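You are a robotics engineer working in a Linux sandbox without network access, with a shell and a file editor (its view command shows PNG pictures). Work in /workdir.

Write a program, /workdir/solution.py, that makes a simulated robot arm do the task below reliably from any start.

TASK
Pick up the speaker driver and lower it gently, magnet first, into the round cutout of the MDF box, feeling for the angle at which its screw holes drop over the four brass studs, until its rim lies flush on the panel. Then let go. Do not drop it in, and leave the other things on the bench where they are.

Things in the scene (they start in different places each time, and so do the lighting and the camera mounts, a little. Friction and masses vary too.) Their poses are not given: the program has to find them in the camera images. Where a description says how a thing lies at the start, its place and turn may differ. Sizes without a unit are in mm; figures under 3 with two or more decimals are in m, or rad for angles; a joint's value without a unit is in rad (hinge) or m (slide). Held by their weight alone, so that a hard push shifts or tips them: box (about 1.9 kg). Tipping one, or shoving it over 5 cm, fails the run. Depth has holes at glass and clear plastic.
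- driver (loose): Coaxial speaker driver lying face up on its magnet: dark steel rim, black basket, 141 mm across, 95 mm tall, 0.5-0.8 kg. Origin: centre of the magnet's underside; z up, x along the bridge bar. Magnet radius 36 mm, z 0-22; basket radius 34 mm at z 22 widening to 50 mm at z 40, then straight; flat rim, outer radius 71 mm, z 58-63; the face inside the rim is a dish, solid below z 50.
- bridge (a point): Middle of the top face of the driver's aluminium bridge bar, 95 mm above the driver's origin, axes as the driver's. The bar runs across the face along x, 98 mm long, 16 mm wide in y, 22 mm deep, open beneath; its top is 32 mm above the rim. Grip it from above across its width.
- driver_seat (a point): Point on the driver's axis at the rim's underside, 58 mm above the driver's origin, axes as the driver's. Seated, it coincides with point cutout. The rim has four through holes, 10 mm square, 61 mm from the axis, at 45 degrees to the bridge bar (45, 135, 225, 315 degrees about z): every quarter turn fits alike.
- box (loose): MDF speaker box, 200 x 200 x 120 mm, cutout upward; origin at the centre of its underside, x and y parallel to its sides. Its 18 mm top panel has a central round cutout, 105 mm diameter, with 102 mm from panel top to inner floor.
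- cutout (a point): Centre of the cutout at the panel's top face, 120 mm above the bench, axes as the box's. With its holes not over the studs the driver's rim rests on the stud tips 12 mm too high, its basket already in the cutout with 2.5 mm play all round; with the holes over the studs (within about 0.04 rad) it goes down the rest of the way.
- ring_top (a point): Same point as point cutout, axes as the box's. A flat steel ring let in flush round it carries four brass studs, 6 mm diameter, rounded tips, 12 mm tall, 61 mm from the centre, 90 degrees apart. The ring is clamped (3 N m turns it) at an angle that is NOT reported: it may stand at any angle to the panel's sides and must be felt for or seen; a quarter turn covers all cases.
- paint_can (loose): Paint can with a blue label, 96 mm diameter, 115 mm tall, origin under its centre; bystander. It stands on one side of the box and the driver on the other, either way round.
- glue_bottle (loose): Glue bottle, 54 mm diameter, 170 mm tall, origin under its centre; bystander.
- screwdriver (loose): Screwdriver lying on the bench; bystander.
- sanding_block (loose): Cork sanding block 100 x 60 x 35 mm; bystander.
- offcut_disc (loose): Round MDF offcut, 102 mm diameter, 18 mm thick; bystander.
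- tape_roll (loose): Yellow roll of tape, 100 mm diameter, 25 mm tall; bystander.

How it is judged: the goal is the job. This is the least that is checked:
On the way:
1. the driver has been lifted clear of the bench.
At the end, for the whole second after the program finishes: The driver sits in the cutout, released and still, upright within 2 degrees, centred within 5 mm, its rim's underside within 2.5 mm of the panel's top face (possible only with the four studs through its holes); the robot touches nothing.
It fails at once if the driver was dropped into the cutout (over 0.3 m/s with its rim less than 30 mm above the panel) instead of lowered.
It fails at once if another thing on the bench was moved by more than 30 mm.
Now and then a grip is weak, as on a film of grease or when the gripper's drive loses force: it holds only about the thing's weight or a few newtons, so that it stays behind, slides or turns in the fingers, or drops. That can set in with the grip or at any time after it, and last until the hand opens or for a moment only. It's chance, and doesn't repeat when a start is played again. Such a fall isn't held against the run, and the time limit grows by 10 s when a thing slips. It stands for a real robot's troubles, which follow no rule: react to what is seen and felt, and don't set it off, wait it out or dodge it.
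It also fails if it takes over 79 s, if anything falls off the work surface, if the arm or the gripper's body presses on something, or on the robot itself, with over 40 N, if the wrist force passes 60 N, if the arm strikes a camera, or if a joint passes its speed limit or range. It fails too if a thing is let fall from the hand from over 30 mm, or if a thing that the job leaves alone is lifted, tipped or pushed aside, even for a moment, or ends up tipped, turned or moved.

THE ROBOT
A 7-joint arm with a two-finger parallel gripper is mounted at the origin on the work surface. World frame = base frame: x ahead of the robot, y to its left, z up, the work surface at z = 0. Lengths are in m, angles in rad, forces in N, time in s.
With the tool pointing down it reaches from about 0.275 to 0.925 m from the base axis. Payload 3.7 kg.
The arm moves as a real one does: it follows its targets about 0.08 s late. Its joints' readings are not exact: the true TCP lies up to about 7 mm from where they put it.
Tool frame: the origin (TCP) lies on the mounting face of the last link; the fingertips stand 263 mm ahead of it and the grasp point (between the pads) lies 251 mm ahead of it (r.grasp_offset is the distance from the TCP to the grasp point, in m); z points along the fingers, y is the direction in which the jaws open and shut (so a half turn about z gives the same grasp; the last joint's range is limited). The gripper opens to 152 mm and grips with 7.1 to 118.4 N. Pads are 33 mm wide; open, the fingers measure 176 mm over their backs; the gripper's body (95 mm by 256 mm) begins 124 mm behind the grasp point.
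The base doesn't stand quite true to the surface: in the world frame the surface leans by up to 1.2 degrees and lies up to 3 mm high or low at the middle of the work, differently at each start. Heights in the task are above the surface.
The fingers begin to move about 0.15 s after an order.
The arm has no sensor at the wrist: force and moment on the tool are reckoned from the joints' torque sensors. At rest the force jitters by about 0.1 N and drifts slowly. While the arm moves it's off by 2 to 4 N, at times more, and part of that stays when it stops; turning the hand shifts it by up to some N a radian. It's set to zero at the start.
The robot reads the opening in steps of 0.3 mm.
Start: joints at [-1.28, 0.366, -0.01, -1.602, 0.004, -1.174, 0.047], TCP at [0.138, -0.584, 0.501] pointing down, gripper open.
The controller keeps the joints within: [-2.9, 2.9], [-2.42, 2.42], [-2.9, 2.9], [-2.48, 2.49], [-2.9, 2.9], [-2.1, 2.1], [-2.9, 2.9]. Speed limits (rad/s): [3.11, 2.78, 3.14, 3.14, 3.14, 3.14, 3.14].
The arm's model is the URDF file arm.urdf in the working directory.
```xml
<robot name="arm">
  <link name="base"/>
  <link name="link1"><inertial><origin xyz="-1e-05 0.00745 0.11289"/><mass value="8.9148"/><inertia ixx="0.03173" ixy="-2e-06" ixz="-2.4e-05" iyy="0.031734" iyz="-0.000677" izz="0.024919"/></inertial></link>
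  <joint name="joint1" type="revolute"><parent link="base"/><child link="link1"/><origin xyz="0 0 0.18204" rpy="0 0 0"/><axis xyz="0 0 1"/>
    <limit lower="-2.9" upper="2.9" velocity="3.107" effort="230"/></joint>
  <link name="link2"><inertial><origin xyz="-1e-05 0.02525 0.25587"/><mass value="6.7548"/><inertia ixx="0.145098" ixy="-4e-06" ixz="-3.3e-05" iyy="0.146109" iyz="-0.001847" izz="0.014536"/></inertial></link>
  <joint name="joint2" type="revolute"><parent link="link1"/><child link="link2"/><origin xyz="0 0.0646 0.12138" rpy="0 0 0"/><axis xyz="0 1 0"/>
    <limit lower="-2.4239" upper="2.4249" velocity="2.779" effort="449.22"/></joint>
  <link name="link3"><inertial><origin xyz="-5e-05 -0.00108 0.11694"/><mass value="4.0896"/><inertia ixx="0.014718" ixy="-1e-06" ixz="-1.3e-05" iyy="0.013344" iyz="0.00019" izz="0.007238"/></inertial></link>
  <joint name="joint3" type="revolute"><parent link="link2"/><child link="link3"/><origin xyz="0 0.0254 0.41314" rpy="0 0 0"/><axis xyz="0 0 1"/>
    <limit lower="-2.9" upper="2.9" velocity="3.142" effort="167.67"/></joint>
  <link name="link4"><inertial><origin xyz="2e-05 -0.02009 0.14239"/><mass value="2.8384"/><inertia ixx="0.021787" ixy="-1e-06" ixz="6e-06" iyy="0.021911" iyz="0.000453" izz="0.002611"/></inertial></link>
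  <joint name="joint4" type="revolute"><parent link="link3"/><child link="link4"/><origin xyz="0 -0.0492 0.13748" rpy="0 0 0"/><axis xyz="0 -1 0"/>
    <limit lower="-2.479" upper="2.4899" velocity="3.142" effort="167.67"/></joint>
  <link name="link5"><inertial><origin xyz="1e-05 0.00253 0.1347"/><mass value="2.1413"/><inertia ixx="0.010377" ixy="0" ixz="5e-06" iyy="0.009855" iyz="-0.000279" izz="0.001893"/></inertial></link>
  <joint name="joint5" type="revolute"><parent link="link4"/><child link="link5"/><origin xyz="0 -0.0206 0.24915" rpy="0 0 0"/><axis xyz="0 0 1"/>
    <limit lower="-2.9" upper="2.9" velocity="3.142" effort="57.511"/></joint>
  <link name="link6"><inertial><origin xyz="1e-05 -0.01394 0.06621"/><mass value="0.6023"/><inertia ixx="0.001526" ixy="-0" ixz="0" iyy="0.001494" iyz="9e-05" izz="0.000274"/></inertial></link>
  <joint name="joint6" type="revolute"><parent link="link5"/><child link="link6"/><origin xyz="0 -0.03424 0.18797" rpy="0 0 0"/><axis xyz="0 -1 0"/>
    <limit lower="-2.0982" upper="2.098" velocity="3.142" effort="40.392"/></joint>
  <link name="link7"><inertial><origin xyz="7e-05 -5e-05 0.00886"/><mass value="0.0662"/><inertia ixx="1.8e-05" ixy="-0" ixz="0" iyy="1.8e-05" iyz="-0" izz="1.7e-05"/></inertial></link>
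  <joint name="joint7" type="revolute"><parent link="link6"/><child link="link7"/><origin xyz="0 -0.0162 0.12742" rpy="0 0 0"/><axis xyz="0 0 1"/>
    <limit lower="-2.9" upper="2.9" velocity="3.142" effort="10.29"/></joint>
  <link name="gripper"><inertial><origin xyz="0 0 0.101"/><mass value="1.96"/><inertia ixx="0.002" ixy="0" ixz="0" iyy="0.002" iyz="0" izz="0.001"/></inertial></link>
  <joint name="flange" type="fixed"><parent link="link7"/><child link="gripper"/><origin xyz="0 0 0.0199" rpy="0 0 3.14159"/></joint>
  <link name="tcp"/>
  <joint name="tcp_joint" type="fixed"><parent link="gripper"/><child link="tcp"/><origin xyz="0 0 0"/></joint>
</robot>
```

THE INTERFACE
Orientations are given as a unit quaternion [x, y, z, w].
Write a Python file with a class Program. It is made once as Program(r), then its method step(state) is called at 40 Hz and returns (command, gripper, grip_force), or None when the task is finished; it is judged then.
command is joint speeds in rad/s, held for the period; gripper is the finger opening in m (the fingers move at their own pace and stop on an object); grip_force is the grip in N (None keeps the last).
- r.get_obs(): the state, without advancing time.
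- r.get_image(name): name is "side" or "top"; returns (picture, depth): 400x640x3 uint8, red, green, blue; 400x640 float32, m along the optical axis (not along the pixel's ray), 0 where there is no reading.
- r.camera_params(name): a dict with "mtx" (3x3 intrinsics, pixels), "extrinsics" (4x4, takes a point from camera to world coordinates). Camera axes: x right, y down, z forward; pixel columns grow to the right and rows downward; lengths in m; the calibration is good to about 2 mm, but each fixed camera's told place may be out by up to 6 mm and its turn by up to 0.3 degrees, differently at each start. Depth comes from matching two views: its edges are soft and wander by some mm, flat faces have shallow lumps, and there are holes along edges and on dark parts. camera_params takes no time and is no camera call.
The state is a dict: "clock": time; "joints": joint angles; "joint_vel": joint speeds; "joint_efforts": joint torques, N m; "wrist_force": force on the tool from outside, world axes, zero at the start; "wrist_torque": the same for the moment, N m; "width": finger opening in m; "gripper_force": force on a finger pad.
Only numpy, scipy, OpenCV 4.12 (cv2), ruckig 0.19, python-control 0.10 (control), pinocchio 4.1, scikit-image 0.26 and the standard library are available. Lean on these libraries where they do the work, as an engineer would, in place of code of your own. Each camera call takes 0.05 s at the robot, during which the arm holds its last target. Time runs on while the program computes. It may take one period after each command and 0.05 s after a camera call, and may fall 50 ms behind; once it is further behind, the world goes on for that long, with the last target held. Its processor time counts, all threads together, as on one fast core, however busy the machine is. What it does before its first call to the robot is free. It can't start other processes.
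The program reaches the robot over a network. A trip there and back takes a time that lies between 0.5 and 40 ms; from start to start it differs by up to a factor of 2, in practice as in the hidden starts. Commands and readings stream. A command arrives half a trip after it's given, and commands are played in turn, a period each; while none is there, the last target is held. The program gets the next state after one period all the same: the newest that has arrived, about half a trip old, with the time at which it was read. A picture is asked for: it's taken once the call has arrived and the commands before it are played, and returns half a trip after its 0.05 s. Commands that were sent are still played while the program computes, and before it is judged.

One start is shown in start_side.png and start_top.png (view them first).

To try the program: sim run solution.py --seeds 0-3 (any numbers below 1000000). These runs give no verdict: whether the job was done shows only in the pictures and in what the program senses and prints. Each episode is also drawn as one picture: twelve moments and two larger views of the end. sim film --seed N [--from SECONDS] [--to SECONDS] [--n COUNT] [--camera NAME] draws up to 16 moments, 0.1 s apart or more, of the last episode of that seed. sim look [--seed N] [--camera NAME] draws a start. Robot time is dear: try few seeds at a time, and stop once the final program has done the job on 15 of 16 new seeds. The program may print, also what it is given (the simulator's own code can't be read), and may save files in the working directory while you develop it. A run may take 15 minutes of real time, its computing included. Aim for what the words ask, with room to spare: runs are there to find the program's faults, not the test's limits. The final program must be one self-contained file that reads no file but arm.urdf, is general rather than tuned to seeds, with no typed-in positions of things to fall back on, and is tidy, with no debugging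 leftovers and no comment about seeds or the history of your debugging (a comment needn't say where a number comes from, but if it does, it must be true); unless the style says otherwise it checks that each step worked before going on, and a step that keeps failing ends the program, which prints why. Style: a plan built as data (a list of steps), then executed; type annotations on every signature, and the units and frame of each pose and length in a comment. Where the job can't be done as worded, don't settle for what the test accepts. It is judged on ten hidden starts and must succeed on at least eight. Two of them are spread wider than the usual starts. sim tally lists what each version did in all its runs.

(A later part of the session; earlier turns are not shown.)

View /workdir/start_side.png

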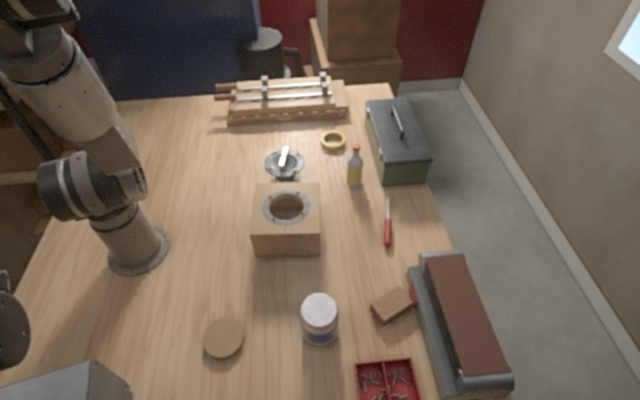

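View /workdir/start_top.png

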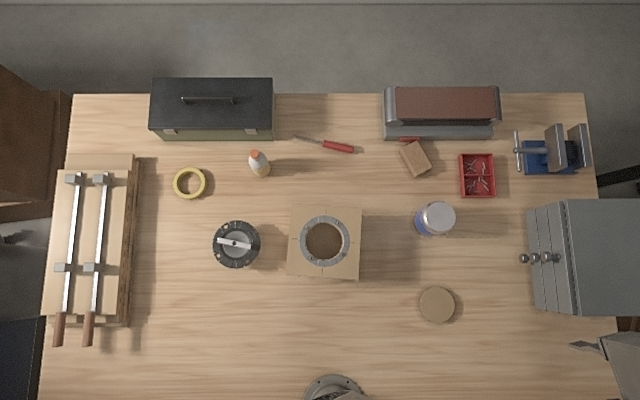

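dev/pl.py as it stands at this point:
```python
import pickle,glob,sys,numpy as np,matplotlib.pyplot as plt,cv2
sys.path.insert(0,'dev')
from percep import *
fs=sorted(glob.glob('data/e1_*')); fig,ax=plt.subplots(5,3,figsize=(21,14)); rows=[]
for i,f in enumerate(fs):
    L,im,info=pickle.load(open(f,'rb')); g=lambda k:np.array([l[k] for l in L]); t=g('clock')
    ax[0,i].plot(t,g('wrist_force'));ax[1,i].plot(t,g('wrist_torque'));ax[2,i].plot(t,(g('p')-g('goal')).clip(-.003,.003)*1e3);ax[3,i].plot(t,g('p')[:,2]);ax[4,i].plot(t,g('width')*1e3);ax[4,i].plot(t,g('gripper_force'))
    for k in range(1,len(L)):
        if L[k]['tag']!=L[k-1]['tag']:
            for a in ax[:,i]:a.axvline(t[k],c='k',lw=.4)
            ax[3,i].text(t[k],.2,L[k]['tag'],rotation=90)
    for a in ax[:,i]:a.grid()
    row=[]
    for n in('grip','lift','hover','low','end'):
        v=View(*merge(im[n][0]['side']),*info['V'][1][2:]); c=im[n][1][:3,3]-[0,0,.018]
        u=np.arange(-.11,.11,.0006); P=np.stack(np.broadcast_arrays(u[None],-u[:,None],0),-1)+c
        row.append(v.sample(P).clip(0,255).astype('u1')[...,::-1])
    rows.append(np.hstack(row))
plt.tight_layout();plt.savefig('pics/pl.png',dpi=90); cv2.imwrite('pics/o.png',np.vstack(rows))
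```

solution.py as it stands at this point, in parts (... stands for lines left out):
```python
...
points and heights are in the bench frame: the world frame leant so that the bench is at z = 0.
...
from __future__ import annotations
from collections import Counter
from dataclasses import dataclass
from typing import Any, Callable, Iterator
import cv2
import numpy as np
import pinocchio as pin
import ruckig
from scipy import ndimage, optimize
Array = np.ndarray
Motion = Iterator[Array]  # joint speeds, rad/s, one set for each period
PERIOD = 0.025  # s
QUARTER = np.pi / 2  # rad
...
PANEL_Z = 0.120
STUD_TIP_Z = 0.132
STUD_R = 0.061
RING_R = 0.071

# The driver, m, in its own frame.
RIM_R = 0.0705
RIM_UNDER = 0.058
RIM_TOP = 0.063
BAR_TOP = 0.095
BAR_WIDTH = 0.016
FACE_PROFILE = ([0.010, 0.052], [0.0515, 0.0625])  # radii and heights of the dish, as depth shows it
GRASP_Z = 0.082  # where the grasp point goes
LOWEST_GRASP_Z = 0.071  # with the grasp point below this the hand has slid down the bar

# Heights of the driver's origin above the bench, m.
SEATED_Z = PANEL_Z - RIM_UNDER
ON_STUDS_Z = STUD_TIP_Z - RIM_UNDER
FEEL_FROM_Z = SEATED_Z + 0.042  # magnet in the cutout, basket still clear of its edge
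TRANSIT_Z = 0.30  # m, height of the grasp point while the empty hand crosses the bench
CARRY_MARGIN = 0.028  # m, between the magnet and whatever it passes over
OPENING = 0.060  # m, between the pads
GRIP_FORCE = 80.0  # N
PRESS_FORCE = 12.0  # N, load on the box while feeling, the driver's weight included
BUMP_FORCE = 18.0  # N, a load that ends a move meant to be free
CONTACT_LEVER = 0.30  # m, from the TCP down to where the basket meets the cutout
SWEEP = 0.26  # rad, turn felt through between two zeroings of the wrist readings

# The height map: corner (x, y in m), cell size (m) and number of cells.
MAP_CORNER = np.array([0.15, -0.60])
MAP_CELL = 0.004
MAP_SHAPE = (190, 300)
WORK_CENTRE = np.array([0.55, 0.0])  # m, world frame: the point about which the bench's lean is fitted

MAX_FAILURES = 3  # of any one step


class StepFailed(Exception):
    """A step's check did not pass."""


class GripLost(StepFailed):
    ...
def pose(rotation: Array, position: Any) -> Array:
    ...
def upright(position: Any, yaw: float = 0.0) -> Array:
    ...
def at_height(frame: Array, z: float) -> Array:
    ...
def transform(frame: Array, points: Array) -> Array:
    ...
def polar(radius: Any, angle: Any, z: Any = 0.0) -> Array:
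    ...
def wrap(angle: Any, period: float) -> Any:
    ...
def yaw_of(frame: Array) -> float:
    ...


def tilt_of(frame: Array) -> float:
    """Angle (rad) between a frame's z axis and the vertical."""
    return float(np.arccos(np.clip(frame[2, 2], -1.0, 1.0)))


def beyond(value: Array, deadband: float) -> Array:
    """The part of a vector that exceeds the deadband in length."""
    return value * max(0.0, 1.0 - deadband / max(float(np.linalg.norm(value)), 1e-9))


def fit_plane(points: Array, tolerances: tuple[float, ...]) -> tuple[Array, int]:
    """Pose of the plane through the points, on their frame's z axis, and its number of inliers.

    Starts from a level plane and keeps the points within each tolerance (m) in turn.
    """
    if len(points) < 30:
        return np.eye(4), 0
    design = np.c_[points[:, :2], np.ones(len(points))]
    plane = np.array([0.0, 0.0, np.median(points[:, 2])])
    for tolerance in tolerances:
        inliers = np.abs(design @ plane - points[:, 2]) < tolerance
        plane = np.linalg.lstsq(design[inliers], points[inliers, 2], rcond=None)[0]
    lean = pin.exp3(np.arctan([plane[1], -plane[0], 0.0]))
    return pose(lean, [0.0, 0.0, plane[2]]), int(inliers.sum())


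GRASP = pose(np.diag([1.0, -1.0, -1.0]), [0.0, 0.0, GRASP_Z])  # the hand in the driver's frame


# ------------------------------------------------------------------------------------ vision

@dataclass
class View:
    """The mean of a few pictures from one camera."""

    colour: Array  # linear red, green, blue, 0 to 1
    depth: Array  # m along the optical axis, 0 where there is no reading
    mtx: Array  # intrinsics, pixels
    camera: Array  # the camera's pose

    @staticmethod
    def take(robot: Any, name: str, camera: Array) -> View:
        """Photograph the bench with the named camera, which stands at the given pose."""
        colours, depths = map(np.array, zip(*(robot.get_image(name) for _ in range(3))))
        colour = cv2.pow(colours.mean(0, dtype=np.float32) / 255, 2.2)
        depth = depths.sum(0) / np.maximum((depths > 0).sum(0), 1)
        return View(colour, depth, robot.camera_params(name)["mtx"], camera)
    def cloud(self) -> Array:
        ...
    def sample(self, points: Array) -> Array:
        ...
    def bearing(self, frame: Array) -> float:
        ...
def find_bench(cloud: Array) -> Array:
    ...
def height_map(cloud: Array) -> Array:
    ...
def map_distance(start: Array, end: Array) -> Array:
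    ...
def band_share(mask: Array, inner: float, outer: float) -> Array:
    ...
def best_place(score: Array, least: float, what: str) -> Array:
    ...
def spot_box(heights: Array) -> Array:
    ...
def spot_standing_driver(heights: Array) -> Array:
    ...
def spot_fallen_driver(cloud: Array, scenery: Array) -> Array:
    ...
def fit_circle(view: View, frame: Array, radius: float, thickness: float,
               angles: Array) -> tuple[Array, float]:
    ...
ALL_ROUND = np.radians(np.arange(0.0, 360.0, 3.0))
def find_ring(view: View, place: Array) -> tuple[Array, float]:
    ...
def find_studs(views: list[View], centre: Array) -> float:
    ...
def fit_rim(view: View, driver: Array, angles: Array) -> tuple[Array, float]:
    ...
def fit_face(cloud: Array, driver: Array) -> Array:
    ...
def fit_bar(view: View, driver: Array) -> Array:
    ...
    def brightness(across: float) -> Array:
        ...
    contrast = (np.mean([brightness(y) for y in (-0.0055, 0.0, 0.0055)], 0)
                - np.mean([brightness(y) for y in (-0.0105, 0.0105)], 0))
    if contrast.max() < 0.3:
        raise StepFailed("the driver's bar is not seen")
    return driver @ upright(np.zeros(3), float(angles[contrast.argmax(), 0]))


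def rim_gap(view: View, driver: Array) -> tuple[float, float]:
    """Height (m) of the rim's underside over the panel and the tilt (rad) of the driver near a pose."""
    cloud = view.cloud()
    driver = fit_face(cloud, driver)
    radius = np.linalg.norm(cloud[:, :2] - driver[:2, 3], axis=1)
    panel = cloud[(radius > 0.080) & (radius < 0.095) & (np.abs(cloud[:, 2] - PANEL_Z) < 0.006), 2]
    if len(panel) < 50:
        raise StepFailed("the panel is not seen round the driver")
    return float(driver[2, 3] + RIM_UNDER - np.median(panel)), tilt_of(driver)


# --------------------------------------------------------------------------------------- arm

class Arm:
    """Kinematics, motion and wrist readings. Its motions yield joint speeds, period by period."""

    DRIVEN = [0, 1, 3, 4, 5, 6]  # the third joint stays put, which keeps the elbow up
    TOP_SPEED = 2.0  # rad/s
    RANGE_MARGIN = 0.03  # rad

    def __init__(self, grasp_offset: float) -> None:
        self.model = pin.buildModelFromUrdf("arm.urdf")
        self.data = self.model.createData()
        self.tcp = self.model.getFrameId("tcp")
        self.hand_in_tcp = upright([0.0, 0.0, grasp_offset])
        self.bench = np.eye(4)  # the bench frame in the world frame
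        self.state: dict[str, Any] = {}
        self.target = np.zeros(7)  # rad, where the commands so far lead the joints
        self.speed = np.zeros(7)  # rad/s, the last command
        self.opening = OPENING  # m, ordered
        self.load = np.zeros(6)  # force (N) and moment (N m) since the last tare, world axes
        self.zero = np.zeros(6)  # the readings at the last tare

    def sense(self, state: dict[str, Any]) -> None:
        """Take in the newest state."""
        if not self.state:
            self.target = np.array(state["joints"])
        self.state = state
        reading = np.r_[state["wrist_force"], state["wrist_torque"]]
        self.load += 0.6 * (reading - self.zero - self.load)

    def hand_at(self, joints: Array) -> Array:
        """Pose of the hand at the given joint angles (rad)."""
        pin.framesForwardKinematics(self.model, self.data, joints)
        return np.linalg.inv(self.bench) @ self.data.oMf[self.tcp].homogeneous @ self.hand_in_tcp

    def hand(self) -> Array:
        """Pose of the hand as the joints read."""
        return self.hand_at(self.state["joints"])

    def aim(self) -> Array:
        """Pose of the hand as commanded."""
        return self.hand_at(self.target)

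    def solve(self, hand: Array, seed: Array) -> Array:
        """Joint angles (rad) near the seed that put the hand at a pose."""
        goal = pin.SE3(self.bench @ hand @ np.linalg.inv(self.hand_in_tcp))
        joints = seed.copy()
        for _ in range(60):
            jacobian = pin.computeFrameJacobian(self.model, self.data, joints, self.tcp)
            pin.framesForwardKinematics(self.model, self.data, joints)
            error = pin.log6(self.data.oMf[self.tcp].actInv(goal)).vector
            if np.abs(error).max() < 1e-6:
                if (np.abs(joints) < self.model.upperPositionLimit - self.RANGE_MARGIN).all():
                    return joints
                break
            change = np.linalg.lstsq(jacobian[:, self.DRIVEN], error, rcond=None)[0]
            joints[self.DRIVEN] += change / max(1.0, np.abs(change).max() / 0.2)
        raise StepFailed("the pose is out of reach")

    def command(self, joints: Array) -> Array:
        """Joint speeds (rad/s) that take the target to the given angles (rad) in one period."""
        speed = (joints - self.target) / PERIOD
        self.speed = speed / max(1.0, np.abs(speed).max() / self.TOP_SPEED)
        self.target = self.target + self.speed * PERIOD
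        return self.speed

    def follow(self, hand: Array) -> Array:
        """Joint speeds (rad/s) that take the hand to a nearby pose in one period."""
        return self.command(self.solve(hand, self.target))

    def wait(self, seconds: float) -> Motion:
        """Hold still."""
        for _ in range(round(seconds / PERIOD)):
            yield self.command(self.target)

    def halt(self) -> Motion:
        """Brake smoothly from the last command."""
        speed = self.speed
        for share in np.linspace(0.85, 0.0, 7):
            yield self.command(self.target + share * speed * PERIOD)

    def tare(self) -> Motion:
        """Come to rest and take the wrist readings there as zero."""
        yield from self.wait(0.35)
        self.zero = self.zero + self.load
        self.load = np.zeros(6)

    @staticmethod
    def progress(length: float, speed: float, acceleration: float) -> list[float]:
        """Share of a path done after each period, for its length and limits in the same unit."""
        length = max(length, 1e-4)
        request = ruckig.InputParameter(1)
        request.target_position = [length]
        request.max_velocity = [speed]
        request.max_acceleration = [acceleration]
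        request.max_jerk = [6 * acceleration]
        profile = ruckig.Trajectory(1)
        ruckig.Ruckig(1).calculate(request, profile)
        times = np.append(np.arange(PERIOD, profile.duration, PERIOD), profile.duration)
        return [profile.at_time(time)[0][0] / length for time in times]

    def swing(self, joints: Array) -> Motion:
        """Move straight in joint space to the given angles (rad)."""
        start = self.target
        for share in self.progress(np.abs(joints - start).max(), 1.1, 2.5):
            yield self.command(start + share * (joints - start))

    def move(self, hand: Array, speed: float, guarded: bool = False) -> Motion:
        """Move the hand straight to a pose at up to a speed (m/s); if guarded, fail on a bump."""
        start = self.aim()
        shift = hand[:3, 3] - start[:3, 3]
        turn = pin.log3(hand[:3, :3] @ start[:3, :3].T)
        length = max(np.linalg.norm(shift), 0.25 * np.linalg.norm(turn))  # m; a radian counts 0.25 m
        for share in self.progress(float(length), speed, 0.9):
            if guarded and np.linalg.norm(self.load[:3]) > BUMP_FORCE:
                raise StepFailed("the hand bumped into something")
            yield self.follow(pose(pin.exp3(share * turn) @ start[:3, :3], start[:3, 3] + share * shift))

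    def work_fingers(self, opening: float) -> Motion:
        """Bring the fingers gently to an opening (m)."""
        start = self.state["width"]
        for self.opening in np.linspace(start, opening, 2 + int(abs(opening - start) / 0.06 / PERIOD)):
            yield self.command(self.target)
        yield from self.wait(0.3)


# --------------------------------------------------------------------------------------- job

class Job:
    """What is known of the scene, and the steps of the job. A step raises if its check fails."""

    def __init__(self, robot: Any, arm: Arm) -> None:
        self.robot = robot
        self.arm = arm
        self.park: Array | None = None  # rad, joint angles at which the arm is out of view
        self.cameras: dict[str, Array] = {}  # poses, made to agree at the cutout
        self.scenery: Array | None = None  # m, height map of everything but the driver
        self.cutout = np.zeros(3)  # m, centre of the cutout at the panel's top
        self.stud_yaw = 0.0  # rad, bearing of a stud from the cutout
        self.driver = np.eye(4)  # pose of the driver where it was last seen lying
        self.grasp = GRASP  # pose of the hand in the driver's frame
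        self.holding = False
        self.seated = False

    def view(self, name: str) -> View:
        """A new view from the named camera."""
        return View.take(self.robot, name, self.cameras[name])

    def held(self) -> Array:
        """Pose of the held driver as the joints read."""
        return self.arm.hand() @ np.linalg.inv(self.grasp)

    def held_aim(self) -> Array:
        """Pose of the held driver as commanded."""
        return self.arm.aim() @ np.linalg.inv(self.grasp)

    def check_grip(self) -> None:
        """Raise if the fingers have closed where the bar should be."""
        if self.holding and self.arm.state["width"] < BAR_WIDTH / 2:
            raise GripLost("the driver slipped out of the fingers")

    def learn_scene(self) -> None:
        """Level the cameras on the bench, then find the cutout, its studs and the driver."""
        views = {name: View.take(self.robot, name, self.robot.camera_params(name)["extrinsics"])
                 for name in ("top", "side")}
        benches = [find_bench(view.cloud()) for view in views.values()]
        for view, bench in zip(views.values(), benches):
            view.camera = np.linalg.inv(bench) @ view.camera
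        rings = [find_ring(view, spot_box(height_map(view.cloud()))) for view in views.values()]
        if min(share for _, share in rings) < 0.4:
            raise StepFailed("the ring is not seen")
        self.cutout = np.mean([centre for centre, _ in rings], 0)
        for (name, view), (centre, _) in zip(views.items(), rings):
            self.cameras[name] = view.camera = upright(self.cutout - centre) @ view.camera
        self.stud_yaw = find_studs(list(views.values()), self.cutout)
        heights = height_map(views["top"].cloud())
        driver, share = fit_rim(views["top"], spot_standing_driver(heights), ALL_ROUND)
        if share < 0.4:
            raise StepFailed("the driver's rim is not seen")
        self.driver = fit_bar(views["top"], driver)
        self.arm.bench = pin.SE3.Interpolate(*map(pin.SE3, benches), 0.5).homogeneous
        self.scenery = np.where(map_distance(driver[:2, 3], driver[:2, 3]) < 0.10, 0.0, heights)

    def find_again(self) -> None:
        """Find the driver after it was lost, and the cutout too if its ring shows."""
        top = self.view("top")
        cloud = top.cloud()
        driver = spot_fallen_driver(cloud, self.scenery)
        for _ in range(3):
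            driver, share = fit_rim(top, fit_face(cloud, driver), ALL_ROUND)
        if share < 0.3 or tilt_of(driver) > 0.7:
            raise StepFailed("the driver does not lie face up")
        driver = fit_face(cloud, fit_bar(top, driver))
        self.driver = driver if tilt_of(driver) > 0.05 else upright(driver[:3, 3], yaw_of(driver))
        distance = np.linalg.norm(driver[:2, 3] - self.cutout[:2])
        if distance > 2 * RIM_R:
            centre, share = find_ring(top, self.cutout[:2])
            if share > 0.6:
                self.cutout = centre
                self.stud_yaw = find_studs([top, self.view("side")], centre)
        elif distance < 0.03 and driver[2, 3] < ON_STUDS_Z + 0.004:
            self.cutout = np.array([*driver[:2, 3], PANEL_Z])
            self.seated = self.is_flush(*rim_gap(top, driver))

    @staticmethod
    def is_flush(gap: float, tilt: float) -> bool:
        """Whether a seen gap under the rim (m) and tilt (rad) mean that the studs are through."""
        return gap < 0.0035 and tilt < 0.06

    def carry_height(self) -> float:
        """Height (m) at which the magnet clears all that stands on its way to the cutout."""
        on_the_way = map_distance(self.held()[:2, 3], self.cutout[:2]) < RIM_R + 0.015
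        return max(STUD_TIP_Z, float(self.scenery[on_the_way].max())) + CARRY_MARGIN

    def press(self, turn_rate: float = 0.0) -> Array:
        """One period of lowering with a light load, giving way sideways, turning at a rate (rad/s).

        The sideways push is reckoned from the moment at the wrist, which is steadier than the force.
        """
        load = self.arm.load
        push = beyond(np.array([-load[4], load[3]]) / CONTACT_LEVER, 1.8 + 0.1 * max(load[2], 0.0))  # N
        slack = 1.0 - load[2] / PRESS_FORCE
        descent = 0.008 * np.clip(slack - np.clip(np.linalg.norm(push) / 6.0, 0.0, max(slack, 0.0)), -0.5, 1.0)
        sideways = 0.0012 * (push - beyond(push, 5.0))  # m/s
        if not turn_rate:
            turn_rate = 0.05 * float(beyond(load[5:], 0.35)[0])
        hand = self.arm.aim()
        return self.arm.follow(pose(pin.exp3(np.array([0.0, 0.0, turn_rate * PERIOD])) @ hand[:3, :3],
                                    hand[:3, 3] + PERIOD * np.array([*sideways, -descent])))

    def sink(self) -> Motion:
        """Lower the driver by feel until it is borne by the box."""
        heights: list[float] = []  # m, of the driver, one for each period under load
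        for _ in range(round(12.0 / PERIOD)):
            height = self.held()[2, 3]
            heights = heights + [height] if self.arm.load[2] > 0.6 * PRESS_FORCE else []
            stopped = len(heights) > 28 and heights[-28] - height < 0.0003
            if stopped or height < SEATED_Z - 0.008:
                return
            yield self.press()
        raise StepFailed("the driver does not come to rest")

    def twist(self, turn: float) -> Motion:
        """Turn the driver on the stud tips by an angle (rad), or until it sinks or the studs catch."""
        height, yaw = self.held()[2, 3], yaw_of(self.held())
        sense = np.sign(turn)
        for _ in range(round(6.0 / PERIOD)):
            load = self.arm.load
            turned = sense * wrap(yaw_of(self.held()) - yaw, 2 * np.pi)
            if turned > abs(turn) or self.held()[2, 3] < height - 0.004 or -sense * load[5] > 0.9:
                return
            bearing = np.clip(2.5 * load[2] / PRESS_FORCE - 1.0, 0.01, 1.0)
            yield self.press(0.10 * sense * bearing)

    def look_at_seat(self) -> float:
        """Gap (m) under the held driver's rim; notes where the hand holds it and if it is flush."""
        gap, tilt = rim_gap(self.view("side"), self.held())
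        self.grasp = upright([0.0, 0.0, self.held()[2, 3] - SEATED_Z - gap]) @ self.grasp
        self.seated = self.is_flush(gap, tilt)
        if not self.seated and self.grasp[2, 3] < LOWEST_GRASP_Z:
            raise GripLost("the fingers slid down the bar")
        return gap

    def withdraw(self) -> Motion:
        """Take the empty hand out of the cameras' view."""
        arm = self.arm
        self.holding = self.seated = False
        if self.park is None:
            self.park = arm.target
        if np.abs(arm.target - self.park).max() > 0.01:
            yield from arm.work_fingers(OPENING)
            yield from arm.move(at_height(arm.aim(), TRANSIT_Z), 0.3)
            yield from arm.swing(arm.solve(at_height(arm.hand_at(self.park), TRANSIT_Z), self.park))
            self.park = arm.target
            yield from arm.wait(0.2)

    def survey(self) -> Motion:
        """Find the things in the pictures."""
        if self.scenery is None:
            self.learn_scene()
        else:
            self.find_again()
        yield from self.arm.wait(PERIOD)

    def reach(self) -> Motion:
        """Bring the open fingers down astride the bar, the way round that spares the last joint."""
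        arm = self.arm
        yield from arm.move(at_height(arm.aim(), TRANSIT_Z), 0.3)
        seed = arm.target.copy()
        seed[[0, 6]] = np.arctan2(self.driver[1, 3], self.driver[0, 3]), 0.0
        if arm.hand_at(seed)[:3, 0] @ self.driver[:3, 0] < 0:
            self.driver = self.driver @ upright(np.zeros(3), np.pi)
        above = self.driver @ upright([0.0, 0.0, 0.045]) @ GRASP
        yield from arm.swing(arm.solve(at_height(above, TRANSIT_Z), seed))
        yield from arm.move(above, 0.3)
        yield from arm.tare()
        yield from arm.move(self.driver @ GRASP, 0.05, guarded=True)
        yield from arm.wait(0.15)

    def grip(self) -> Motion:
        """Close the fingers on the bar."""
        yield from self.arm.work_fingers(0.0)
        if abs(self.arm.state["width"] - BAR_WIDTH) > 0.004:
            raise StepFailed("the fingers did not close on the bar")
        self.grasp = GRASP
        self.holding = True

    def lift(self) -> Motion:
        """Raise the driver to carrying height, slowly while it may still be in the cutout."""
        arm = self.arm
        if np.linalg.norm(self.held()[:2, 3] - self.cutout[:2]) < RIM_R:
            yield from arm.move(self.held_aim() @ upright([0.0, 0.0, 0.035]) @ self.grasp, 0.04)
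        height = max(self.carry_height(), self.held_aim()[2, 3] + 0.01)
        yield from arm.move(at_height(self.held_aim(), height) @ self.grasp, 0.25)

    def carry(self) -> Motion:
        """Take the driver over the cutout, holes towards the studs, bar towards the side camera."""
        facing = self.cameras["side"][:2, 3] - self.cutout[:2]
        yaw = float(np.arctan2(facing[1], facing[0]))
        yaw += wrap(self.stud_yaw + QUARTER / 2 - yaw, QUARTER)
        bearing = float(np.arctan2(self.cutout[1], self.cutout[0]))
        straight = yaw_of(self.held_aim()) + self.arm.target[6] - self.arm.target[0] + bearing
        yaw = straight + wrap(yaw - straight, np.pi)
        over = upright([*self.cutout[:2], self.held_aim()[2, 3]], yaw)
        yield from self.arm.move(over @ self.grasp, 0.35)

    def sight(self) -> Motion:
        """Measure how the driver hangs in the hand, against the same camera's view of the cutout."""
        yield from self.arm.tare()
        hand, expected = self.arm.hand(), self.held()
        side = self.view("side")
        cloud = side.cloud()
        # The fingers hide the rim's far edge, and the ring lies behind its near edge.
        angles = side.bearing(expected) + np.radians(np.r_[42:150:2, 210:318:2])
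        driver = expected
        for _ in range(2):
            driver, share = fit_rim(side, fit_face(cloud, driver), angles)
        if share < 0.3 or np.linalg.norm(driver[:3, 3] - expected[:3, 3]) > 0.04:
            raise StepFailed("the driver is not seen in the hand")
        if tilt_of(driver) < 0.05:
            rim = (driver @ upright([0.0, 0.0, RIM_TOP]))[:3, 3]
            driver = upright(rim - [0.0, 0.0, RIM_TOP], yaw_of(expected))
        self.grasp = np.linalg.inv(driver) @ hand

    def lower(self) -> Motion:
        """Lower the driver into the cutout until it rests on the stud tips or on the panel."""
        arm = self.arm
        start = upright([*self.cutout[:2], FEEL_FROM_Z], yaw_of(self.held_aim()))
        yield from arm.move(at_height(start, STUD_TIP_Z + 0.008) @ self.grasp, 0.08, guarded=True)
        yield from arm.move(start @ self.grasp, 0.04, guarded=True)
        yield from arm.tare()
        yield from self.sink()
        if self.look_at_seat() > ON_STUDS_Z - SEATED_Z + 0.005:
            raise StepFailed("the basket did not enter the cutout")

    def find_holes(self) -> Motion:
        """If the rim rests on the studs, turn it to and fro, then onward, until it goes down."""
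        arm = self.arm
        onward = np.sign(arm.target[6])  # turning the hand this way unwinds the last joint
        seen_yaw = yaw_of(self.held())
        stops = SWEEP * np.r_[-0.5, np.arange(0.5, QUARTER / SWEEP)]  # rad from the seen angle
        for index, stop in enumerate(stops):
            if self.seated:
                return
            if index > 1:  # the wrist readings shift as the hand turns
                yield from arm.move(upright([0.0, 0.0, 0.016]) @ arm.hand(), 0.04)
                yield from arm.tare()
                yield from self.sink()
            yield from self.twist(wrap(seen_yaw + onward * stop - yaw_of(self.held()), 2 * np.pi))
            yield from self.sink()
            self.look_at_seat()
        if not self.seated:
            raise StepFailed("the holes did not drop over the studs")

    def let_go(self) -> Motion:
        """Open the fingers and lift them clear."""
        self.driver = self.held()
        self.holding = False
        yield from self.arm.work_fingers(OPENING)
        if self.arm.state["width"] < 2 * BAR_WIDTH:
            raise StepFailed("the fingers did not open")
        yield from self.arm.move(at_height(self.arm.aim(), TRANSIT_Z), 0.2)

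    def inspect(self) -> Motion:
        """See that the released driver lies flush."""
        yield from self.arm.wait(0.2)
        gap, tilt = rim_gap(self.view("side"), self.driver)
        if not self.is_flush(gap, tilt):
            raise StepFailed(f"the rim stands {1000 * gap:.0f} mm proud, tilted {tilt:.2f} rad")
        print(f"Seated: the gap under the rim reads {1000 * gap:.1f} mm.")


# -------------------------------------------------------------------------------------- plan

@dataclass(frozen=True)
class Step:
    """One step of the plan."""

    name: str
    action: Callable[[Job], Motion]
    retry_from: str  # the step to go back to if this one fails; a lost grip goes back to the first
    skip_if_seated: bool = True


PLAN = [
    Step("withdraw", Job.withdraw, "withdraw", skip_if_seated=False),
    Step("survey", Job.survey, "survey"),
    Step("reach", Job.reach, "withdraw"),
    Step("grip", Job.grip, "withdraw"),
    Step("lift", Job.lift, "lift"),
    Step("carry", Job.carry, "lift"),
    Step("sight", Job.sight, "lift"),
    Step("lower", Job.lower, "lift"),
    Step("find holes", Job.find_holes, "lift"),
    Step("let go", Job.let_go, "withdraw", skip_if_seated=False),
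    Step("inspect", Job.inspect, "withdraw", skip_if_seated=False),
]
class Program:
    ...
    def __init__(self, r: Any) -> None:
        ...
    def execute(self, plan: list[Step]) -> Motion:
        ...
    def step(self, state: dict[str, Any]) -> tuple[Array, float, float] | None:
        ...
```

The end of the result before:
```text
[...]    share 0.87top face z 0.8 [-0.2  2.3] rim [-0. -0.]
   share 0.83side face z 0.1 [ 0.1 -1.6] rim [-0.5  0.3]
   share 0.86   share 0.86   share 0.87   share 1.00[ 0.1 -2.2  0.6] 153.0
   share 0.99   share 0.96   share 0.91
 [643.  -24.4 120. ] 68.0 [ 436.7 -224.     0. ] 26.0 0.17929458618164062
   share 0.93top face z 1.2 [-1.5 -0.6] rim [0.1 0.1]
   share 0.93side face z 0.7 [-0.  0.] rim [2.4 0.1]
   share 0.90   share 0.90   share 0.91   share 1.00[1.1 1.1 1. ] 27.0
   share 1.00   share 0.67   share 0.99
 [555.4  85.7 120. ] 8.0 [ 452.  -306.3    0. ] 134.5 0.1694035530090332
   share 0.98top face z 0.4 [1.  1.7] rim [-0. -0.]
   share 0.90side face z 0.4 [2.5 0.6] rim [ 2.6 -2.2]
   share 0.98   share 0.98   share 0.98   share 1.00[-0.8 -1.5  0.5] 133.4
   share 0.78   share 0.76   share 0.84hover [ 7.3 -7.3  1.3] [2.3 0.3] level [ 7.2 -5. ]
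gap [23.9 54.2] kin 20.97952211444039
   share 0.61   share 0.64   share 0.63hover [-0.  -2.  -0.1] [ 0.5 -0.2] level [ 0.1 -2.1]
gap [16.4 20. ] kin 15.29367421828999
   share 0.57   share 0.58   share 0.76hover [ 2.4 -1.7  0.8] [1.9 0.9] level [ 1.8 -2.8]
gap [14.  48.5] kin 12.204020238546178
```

```bash
cd /workdir; python - <<'E'
s=open('solution.py').read()
s=s.replace("[0.0515, 0.0625])","[0.052, 0.063])")
s=s.replace("MAX_FAILURES = 3  # of any one step\n","""# What the depth pictures can tell from their own noise.
CLEAR_TILT = 0.08  # rad
CLEAR_SLIDE = 0.003  # m
CLEAR_GAP = 0.0045  # m

MAX_FAILURES = 3  # of any one step
""")
s=s.replace("gap < 0.0035 and tilt < 0.06","gap < CLEAR_GAP and tilt < CLEAR_TILT")
s=s.replace("""        self.driver = driver if tilt_of(driver) > 0.05 else upright(driver[:3, 3], yaw_of(driver))
""","""        self.driver = driver = driver if tilt_of(driver) > CLEAR_TILT else levelled(driver)
""")
s=s.replace("""        if tilt_of(driver) < 0.05:
            rim = (driver @ upright([0.0, 0.0, RIM_TOP]))[:3, 3]
            driver = upright(rim - [0.0, 0.0, RIM_TOP], yaw_of(expected))
""","""        if tilt_of(driver) < CLEAR_TILT:
            driver = levelled(driver)
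            if abs(driver[2, 3] - expected[2, 3]) < CLEAR_SLIDE:
                driver, _ = fit_rim(side, at_height(driver, expected[2, 3]), angles)
""")
s=s.replace('''def beyond(''','''def levelled(driver: Array) -> Array:
    """The driver's pose set upright about the centre of its rim."""
    rim = np.array([0.0, 0.0, RIM_TOP])
    return upright(transform(driver, rim) - rim, yaw_of(driver))


def beyond(''')
open('solution.py','w').write(s)
E
cat > dev/wrap.py <<'E'

import pickle as _pk
_P=Program; _take=View.take; _views=[]; _tag=['']
def _t(robot,name,cam):
    v=_take(robot,name,cam); _views.append((_tag[0],name,v)); return v
View.take=staticmethod(_t)
_rg=rim_gap
def rim_gap(v,d):
    o=_rg(v,d); print('  gap %.1f tilt %.3f kin %.1f'%(o[0]*1e3,o[1],(d[2,3]-SEATED_Z)*1e3)); return o
def _w(st):
    def a(job):
        _tag[0]=st.name
        yield from st.action(job)
        if st.name=='sight': print('  in hand',np.round(np.linalg.inv(job.grasp)[:3,3]*1e3,1),'tilt %.3f'%tilt_of(job.held()))
        if st.name=='survey': print('  cutout',np.round(job.cutout[:2]*1e3),'drv',np.round(job.driver[:3,3]*1e3),'tilt %.2f'%tilt_of(job.driver),'stud',round(np.degrees(job.stud_yaw)))
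        if st.name in('lower','find holes'): print('  %s t=%.1f off'%(st.name,job.arm.state['clock']),np.round((job.held()[:2,3]-job.cutout[:2])*1e3,1),'yaw err %.3f'%wrap(yaw_of(job.held())-job.stud_yaw-np.pi/4,QUARTER),'load',np.round(job.arm.load,1))
    return Step(st.name,a,st.retry_from,st.skip_if_seated)
PLAN=[_w(s) for s in PLAN]
class Program(_P):
    log=[]
    def step(s,st):
        o=super().step(st); o=HOOK(s,st,o)
        s.log.append(dict(st,tag=_tag[0],load=s.arm.load.copy(),p=s.job.held(),aim=s.job.held_aim(),hand=s.arm.hand()))
        if o is None:
            _pk.dump((s.log,_views,s.job.cutout),open('data/r_%d_%d.pkl'%(round(s.log[-1]['clock']*10),s.job.cutout[0]*1e4),'wb'))
            h=[l for l in s.log if l['tag'] in('lift','carry','sight','lower','find holes')]
            if h: print('  file r_%d_%d'%(round(s.log[-1]['clock']*10),s.job.cutout[0]*1e4),'min grip %.0f'%min(l['gripper_force'] for l in h),'max q7 %.2f'%max(abs(l['joints'][6]) for l in s.log))
        return o
def HOOK(s,st,o): return o
E
cat > dev/go.sh <<'E'
cd /workdir; cat solution.py dev/wrap.py $2 > dev/logged.py; sim run dev/logged.py --seeds $1
E
cat > dev/pl.py <<'E'
import pickle,glob,sys,os,numpy as np,matplotlib.pyplot as plt
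class V: pass
class U(pickle.Unpickler):
    def find_class(s,m,n): return V if n=='View' else super().find_class(m,n)
def load(n): return U(open('data/%s.pkl'%n,'rb')).load()
if __name__=='__main__':
  fs=sys.argv[2:]; tags=sys.argv[1].split(','); fig,ax=plt.subplots(6,len(fs),figsize=(21,14),squeeze=False)
  for i,f in enumerate(fs):
    L,_,c=load(f); L=[l for l in L if l['tag'] in tags or tags==['all']]; g=lambda k:np.array([l[k] for l in L]); t=g('clock'); P=g('p');A=g('aim')
    ax[0,i].plot(t,g('load')[:,:3]);ax[1,i].plot(t,g('load')[:,3:]); ax[0,i].set_title(f)
    for X,ls in((P,'-'),(A,':')):
        for k in(0,1):ax[2,i].plot(t,((X[:,k,3]-c[k])*1e3).clip(-10,10),ls,c='C%d'%k)
        ax[3,i].plot(t,(X[:,2,3]*1e3-62).clip(-70,50),ls); ax[4,i].plot(t,np.unwrap(np.arctan2(X[:,1,0],X[:,0,0])),ls)
    ax[5,i].plot(t,g('width')*1e3,t,g('gripper_force'))
    for a in ax[:,i]:a.grid()
  plt.tight_layout();plt.savefig('pics/pl.png',dpi=85)
E
sed -i 's/_views.append((_tag\[0\],name,v))/_views.append((_tag[0],name,v.__dict__))/' dev/wrap.py
sh dev/go.sh 0-3
```

```text
seed 0: ran (23.06 s, 0.29 s of it while the program computed)
  peaks (forces smoothed over 0.04 s; joint_speed as a share of its limit): {'wrist_N': 8.45, 'joint_speed': 0.57}
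  printed:
      cutout [575.   7.] drv [ 446. -220.    0.] tilt 0.00 stud 61
      in hand [ 9.4 -0.5 82. ] tilt 0.000
      gap 0.8 tilt 0.026 kin -0.1
      lower t=18.8 off [ 0.9 -0.4] yaw err 0.000 load [-1.1 -0.8 14.   0.4  0.9  0.1]
      gap 0.4 tilt 0.032 kin 0.8
    Seated: the gap under the rim reads 0.4 mm.
      file r_214_5749 min grip 80 max q7 1.35
seed 1: ran (22.91 s, 0.31 s of it while the program computed)
  peaks (forces smoothed over 0.04 s; joint_speed as a share of its limit): {'wrist_N': 9.65, 'joint_speed': 0.36}
  printed:
      cutout [522. 112.] drv [ 570. -238.    0.] tilt 0.00 stud 26
      in hand [-0.5  0.7 82. ] tilt 0.000
      gap 0.3 tilt 0.008 kin -0.7
      lower t=18.7 off [ 0.9 -0.6] yaw err -0.002 load [-2.8  2.7 15.4  0.5  1.   0.3]
      gap 0.5 tilt 0.013 kin 0.3
    Seated: the gap under the rim reads 0.5 mm.
      file r_213_5223 min grip 80 max q7 0.98
seed 2: ran (23.08 s, 0.31 s of it while the program computed)
  peaks (forces smoothed over 0.04 s; joint_speed as a share of its limit): {'wrist_N': 8.55, 'joint_speed': 0.62}
  printed:
      cutout [496.  -4.] drv [ 459. -409.    0.] tilt 0.00 stud 83
      in hand [ 6.  -2.9 82. ] tilt 0.000
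      gap 1.3 tilt 0.044 kin -0.2
      lower t=18.9 off [ 0.8 -0.8] yaw err -0.001 load [-1.2  1.7 15.1  0.1  1.1 -0.1]
      gap 0.9 tilt 0.063 kin 1.3
    Seated: the gap under the rim reads 0.9 mm.
      file r_215_4960 min grip 80 max q7 1.25
seed 3: ran (24.62 s, 0.25 s of it while the program computed)
  peaks (forces smoothed over 0.04 s; joint_speed as a share of its limit): {'wrist_N': 10.33, 'joint_speed': 0.36}
  printed:
      cutout [595. -21.] drv [401. 312.   0.] tilt 0.00 stud 68
      in hand [12.9  1.8 82. ] tilt 0.000
      gap 2.0 tilt 0.021 kin -1.2
      lower t=20.4 off [ 0.5 -0.5] yaw err -0.001 load [-2.5 -1.3 16.2  0.4  1.3  0.2]
      gap 1.0 tilt 0.031 kin 2.0
    Seated: the gap under the rim reads 1.0 mm.
      file r_231_5946 min grip 80 max q7 1.20
seed 0 drawn, picture: /workdir/pics/film_13_0.png
seed 1 drawn, picture: /workdir/pics/film_13_1.png
seed 2 drawn, picture: /workdir/pics/film_13_2.png
seed 3 drawn, picture: /workdir/pics/film_13_3.png
4 run
```

```bash
cd /workdir; python dev/pl.py "lower,find holes,let go" r_214_5749 r_213_5223 r_215_4960 r_231_5946
```

View /workdir/pics/pl.png

View /workdir/pics/film_13_3.png

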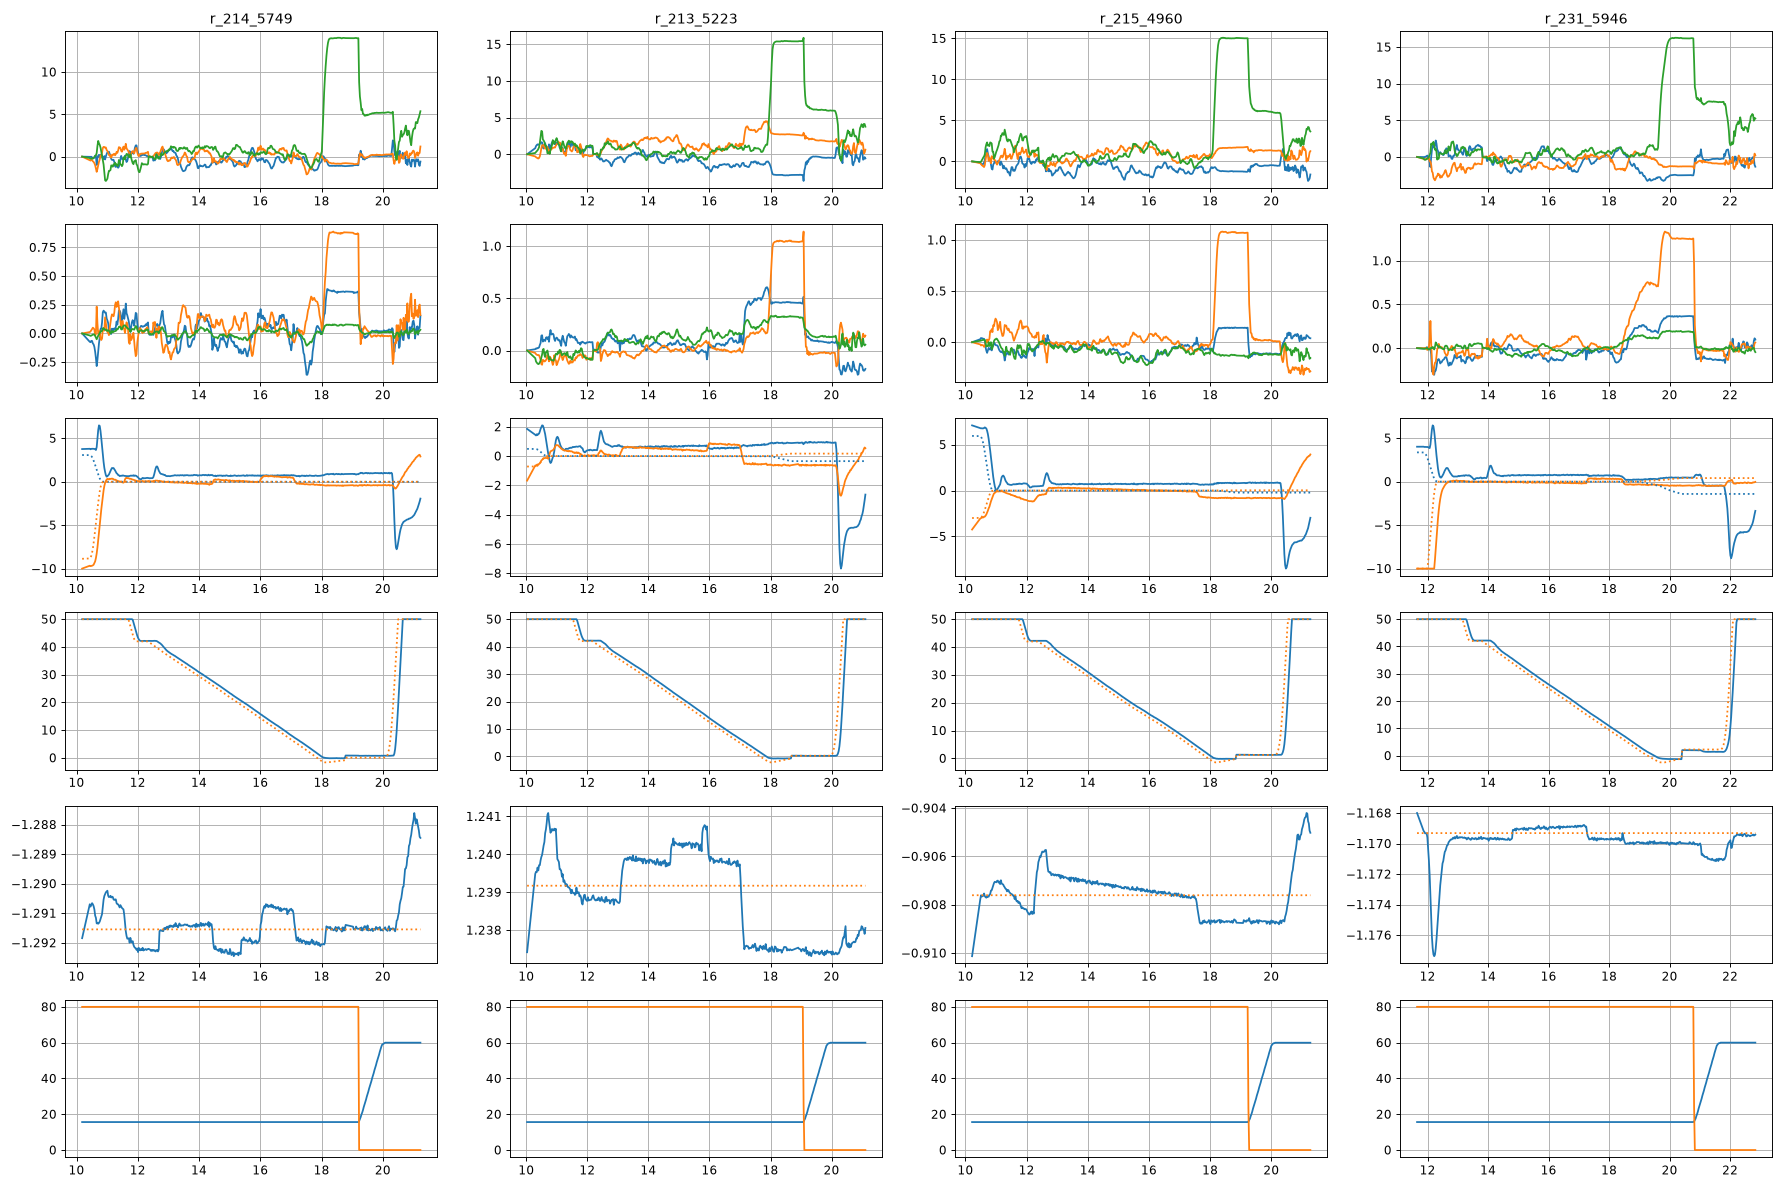

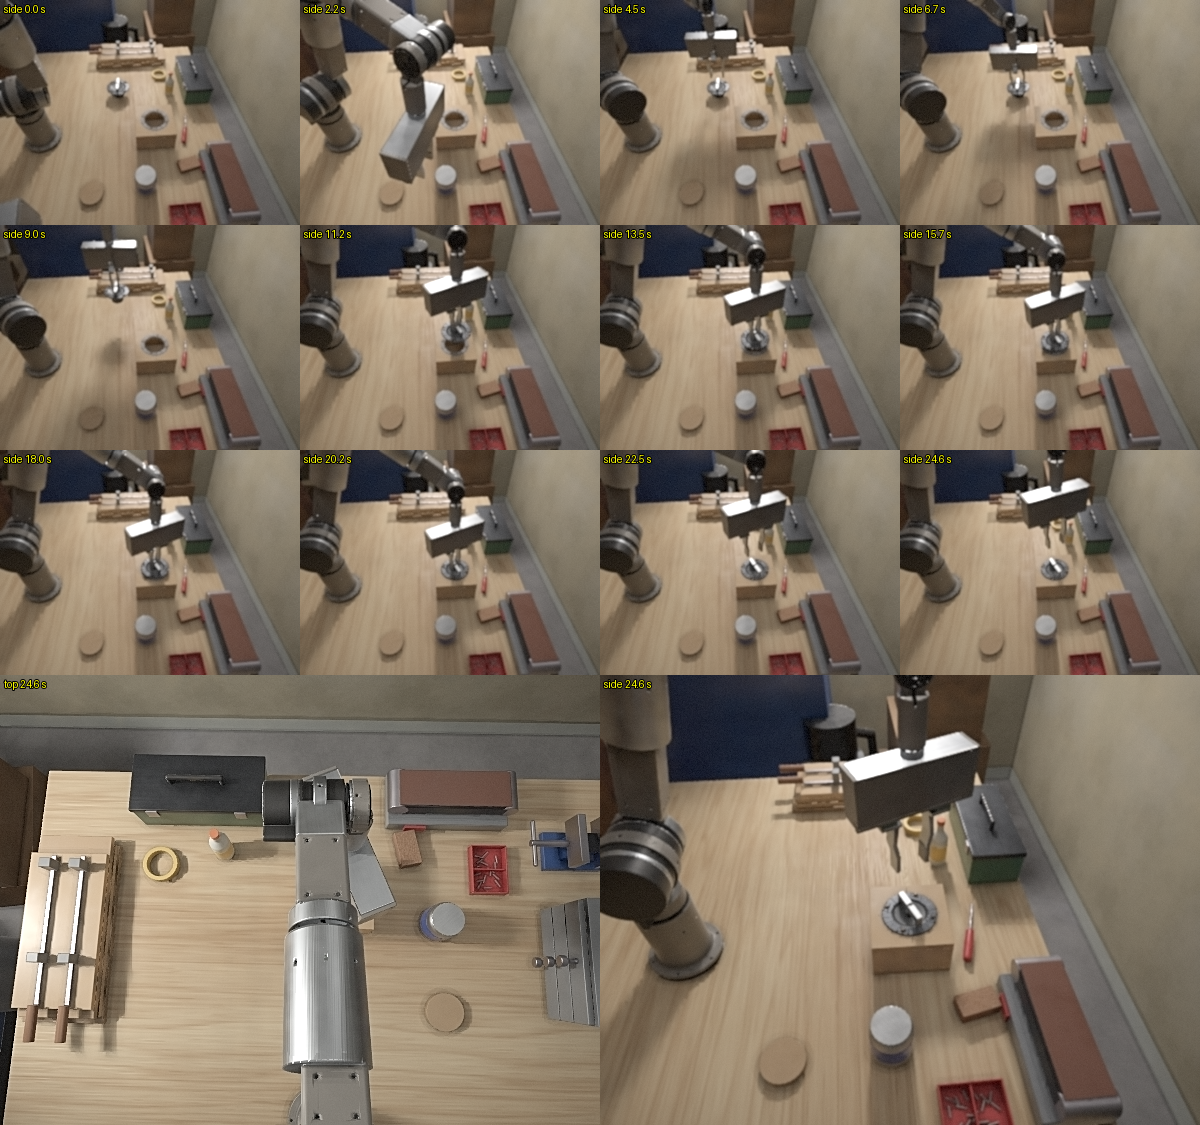

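```bash
cd /workdir; python - <<'E'
s=open('solution.py').read()
s=s.replace('''def rim_gap(view: View, driver: Array) -> tuple[float, float]:
    """Height (m) of the rim's underside over the panel and the tilt (rad) of the driver near a pose."""''','''def rim_gap(view: View, driver: Array) -> float:
    """Mean height (m) of the rim's underside over the panel, for a driver near the given pose."""''')
s=s.replace("np.median(panel)), tilt_of(driver)","np.median(panel))")
s=s.replace("self.is_flush(*rim_gap(top, driver))","rim_gap(top, driver) < CLEAR_GAP")
a=s.index("    @staticmethod\n    def is_flush"); b=s.index("    def carry_height"); s=s[:a]+s[b:]
s=s.replace("gap, tilt = rim_gap","gap = rim_gap").replace("self.seated = self.is_flush(gap, tilt)","self.seated = gap < CLEAR_GAP")
s=s.replace("if not self.is_flush(gap, tilt):","if gap >= CLEAR_GAP:").replace(" mm proud, tilted {tilt:.2f} rad"," mm proud")
s=s.replace("""        if tilt_of(driver) < CLEAR_TILT:
            driver = levelled(driver)
            if abs(driver[2, 3] - expected[2, 3]) < CLEAR_SLIDE:
                driver, _ = fit_rim(side, at_height(driver, expected[2, 3]), angles)
""","""        pitch = -float(np.arcsin(driver[2, 0]))  # the pads let the bar turn about its y axis only
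        driver = pitched(driver, pitch if abs(pitch) > CLEAR_TILT else 0.0)
        if abs(pitch) <= CLEAR_TILT and abs(driver[2, 3] - expected[2, 3]) < CLEAR_SLIDE:
            driver, _ = fit_rim(side, at_height(driver, expected[2, 3]), angles)
""")
s=s.replace('''def levelled(driver: Array) -> Array:
    """The driver's pose set upright about the centre of its rim."""
    rim = np.array([0.0, 0.0, RIM_TOP])
    return upright(transform(driver, rim) - rim, yaw_of(driver))
''','''def pitched(driver: Array, pitch: float) -> Array:
    """The driver's pose with the same rim centre and yaw, tilted only by pitch (rad) about its y axis."""
    rim = np.array([0.0, 0.0, RIM_TOP])
    rotation = pin.rpy.rpyToMatrix(0.0, pitch, yaw_of(driver))
    return pose(rotation, transform(driver, rim) - rotation @ rim)
''').replace("else levelled(driver)","else pitched(driver, 0.0)")
open('solution.py','w').write(s)
s=open('dev/wrap.py').read()
s=s.replace("print('  gap %.1f tilt %.3f kin %.1f'%(o[0]*1e3,o[1],","print('  gap %.1f kin %.1f'%(o*1e3,")
open('dev/wrap.py','w').write(s)
E
mk(){ cat > dev/f_$1.py <<E
_fs=find_studs
def find_studs(v,c): return _fs(v,c)+$2
_done=[]
def HOOK(s,st,o):
    if _tag[0]=='carry' and not _done: _done.append(1); s.job.cutout=s.job.cutout+[$3,$4,0]
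    return o
E
}
mk a 0.09 0.0 0.006; mk b -0.45 -0.004 -0.003; mk c -0.06 0.008 0
sh dev/go.sh 4 dev/f_a.py; sh dev/go.sh 5 dev/f_b.py; sh dev/go.sh 6 dev/f_c.py
```

```text
seed 4: ran (32.34 s, 0.33 s of it while the program computed)
  peaks (forces smoothed over 0.04 s; joint_speed as a share of its limit): {'wrist_N': 29.47, 'joint_speed': 0.36}
  printed:
      cutout [555.  86.] drv [ 452. -306.    0.] tilt 0.00 stud 13
      in hand [-5.8  3.6 82. ] tilt 0.000
      gap 12.6 kin 10.3
      lower t=19.8 off [ 1.  -6.3] yaw err -0.001 load [-3.6 -1.2 12.7 -0.5  0.4 -0.2]
      gap 13.5 kin 13.1
      gap 1.4 kin 2.2
      find holes t=28.1 off [ 0.2 -8.4] yaw err -0.030 load [-3.5  3.6 22.   1.   1.1 -0.1]
      gap 0.4 kin 1.4
    Seated: the gap under the rim reads 0.4 mm.
      file r_308_5553 min grip 80 max q7 0.94
seed 4 drawn, picture: /workdir/pics/film_14_4.png
1 run
seed 5: ran (43.6 s, 0.35 s of it while the program computed)
  peaks (forces smoothed over 0.04 s; joint_speed as a share of its limit): {'wrist_N': 13.04, 'joint_speed': 0.55}
  printed:
      cutout [643. -24.] drv [ 437. -224.    0.] tilt 0.00 stud 42
      in hand [14.4  0.4 82. ] tilt 0.000
      gap 10.6 kin 10.7
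      lower t=18.2 off [3.3 1.9] yaw err -0.002 load [-2.2 -0.7 17.2  0.1  1.4  0.3]
      gap 10.7 kin 10.7
      gap 9.9 kin 10.6
      gap -0.6 kin -1.0
      find holes t=39.4 off [10.7  3.6] yaw err 0.387 load [ 0.1 -1.8 17.9  0.1  0.6  0. ]
      gap -1.4 kin -0.6
    Seated: the gap under the rim reads -1.4 mm.
      file r_420_6389 min grip 80 max q7 1.76
seed 5 drawn, picture: /workdir/pics/film_15_5.png
1 run
seed 6: ran (31.22 s, 0.34 s of it while the program computed)
  peaks (forces smoothed over 0.04 s; joint_speed as a share of its limit): {'wrist_N': 11.93, 'joint_speed': 0.48}
  printed:
      cutout [545.  77.] drv [ 423. -319.    0.] tilt 0.00 stud 81
      in hand [ 8.4  3.5 82. ] tilt 0.000
      gap 11.3 kin 12.2
      lower t=19.6 off [-6.2  0.4] yaw err -0.001 load [ 0.4 -3.3 12.  -0.8  0.5  0.1]
      gap 11.1 kin 11.2
      gap -0.1 kin -0.1
      find holes t=27.0 off [-7.8 -1.2] yaw err 0.028 load [ 1.1 -3.7 12.  -0.8  0.4  0.4]
      gap 0.1 kin -0.1
    Seated: the gap under the rim reads 0.1 mm.
      file r_296_5529 min grip 80 max q7 1.29
seed 6 drawn, picture: /workdir/pics/film_16_6.png
1 run
```

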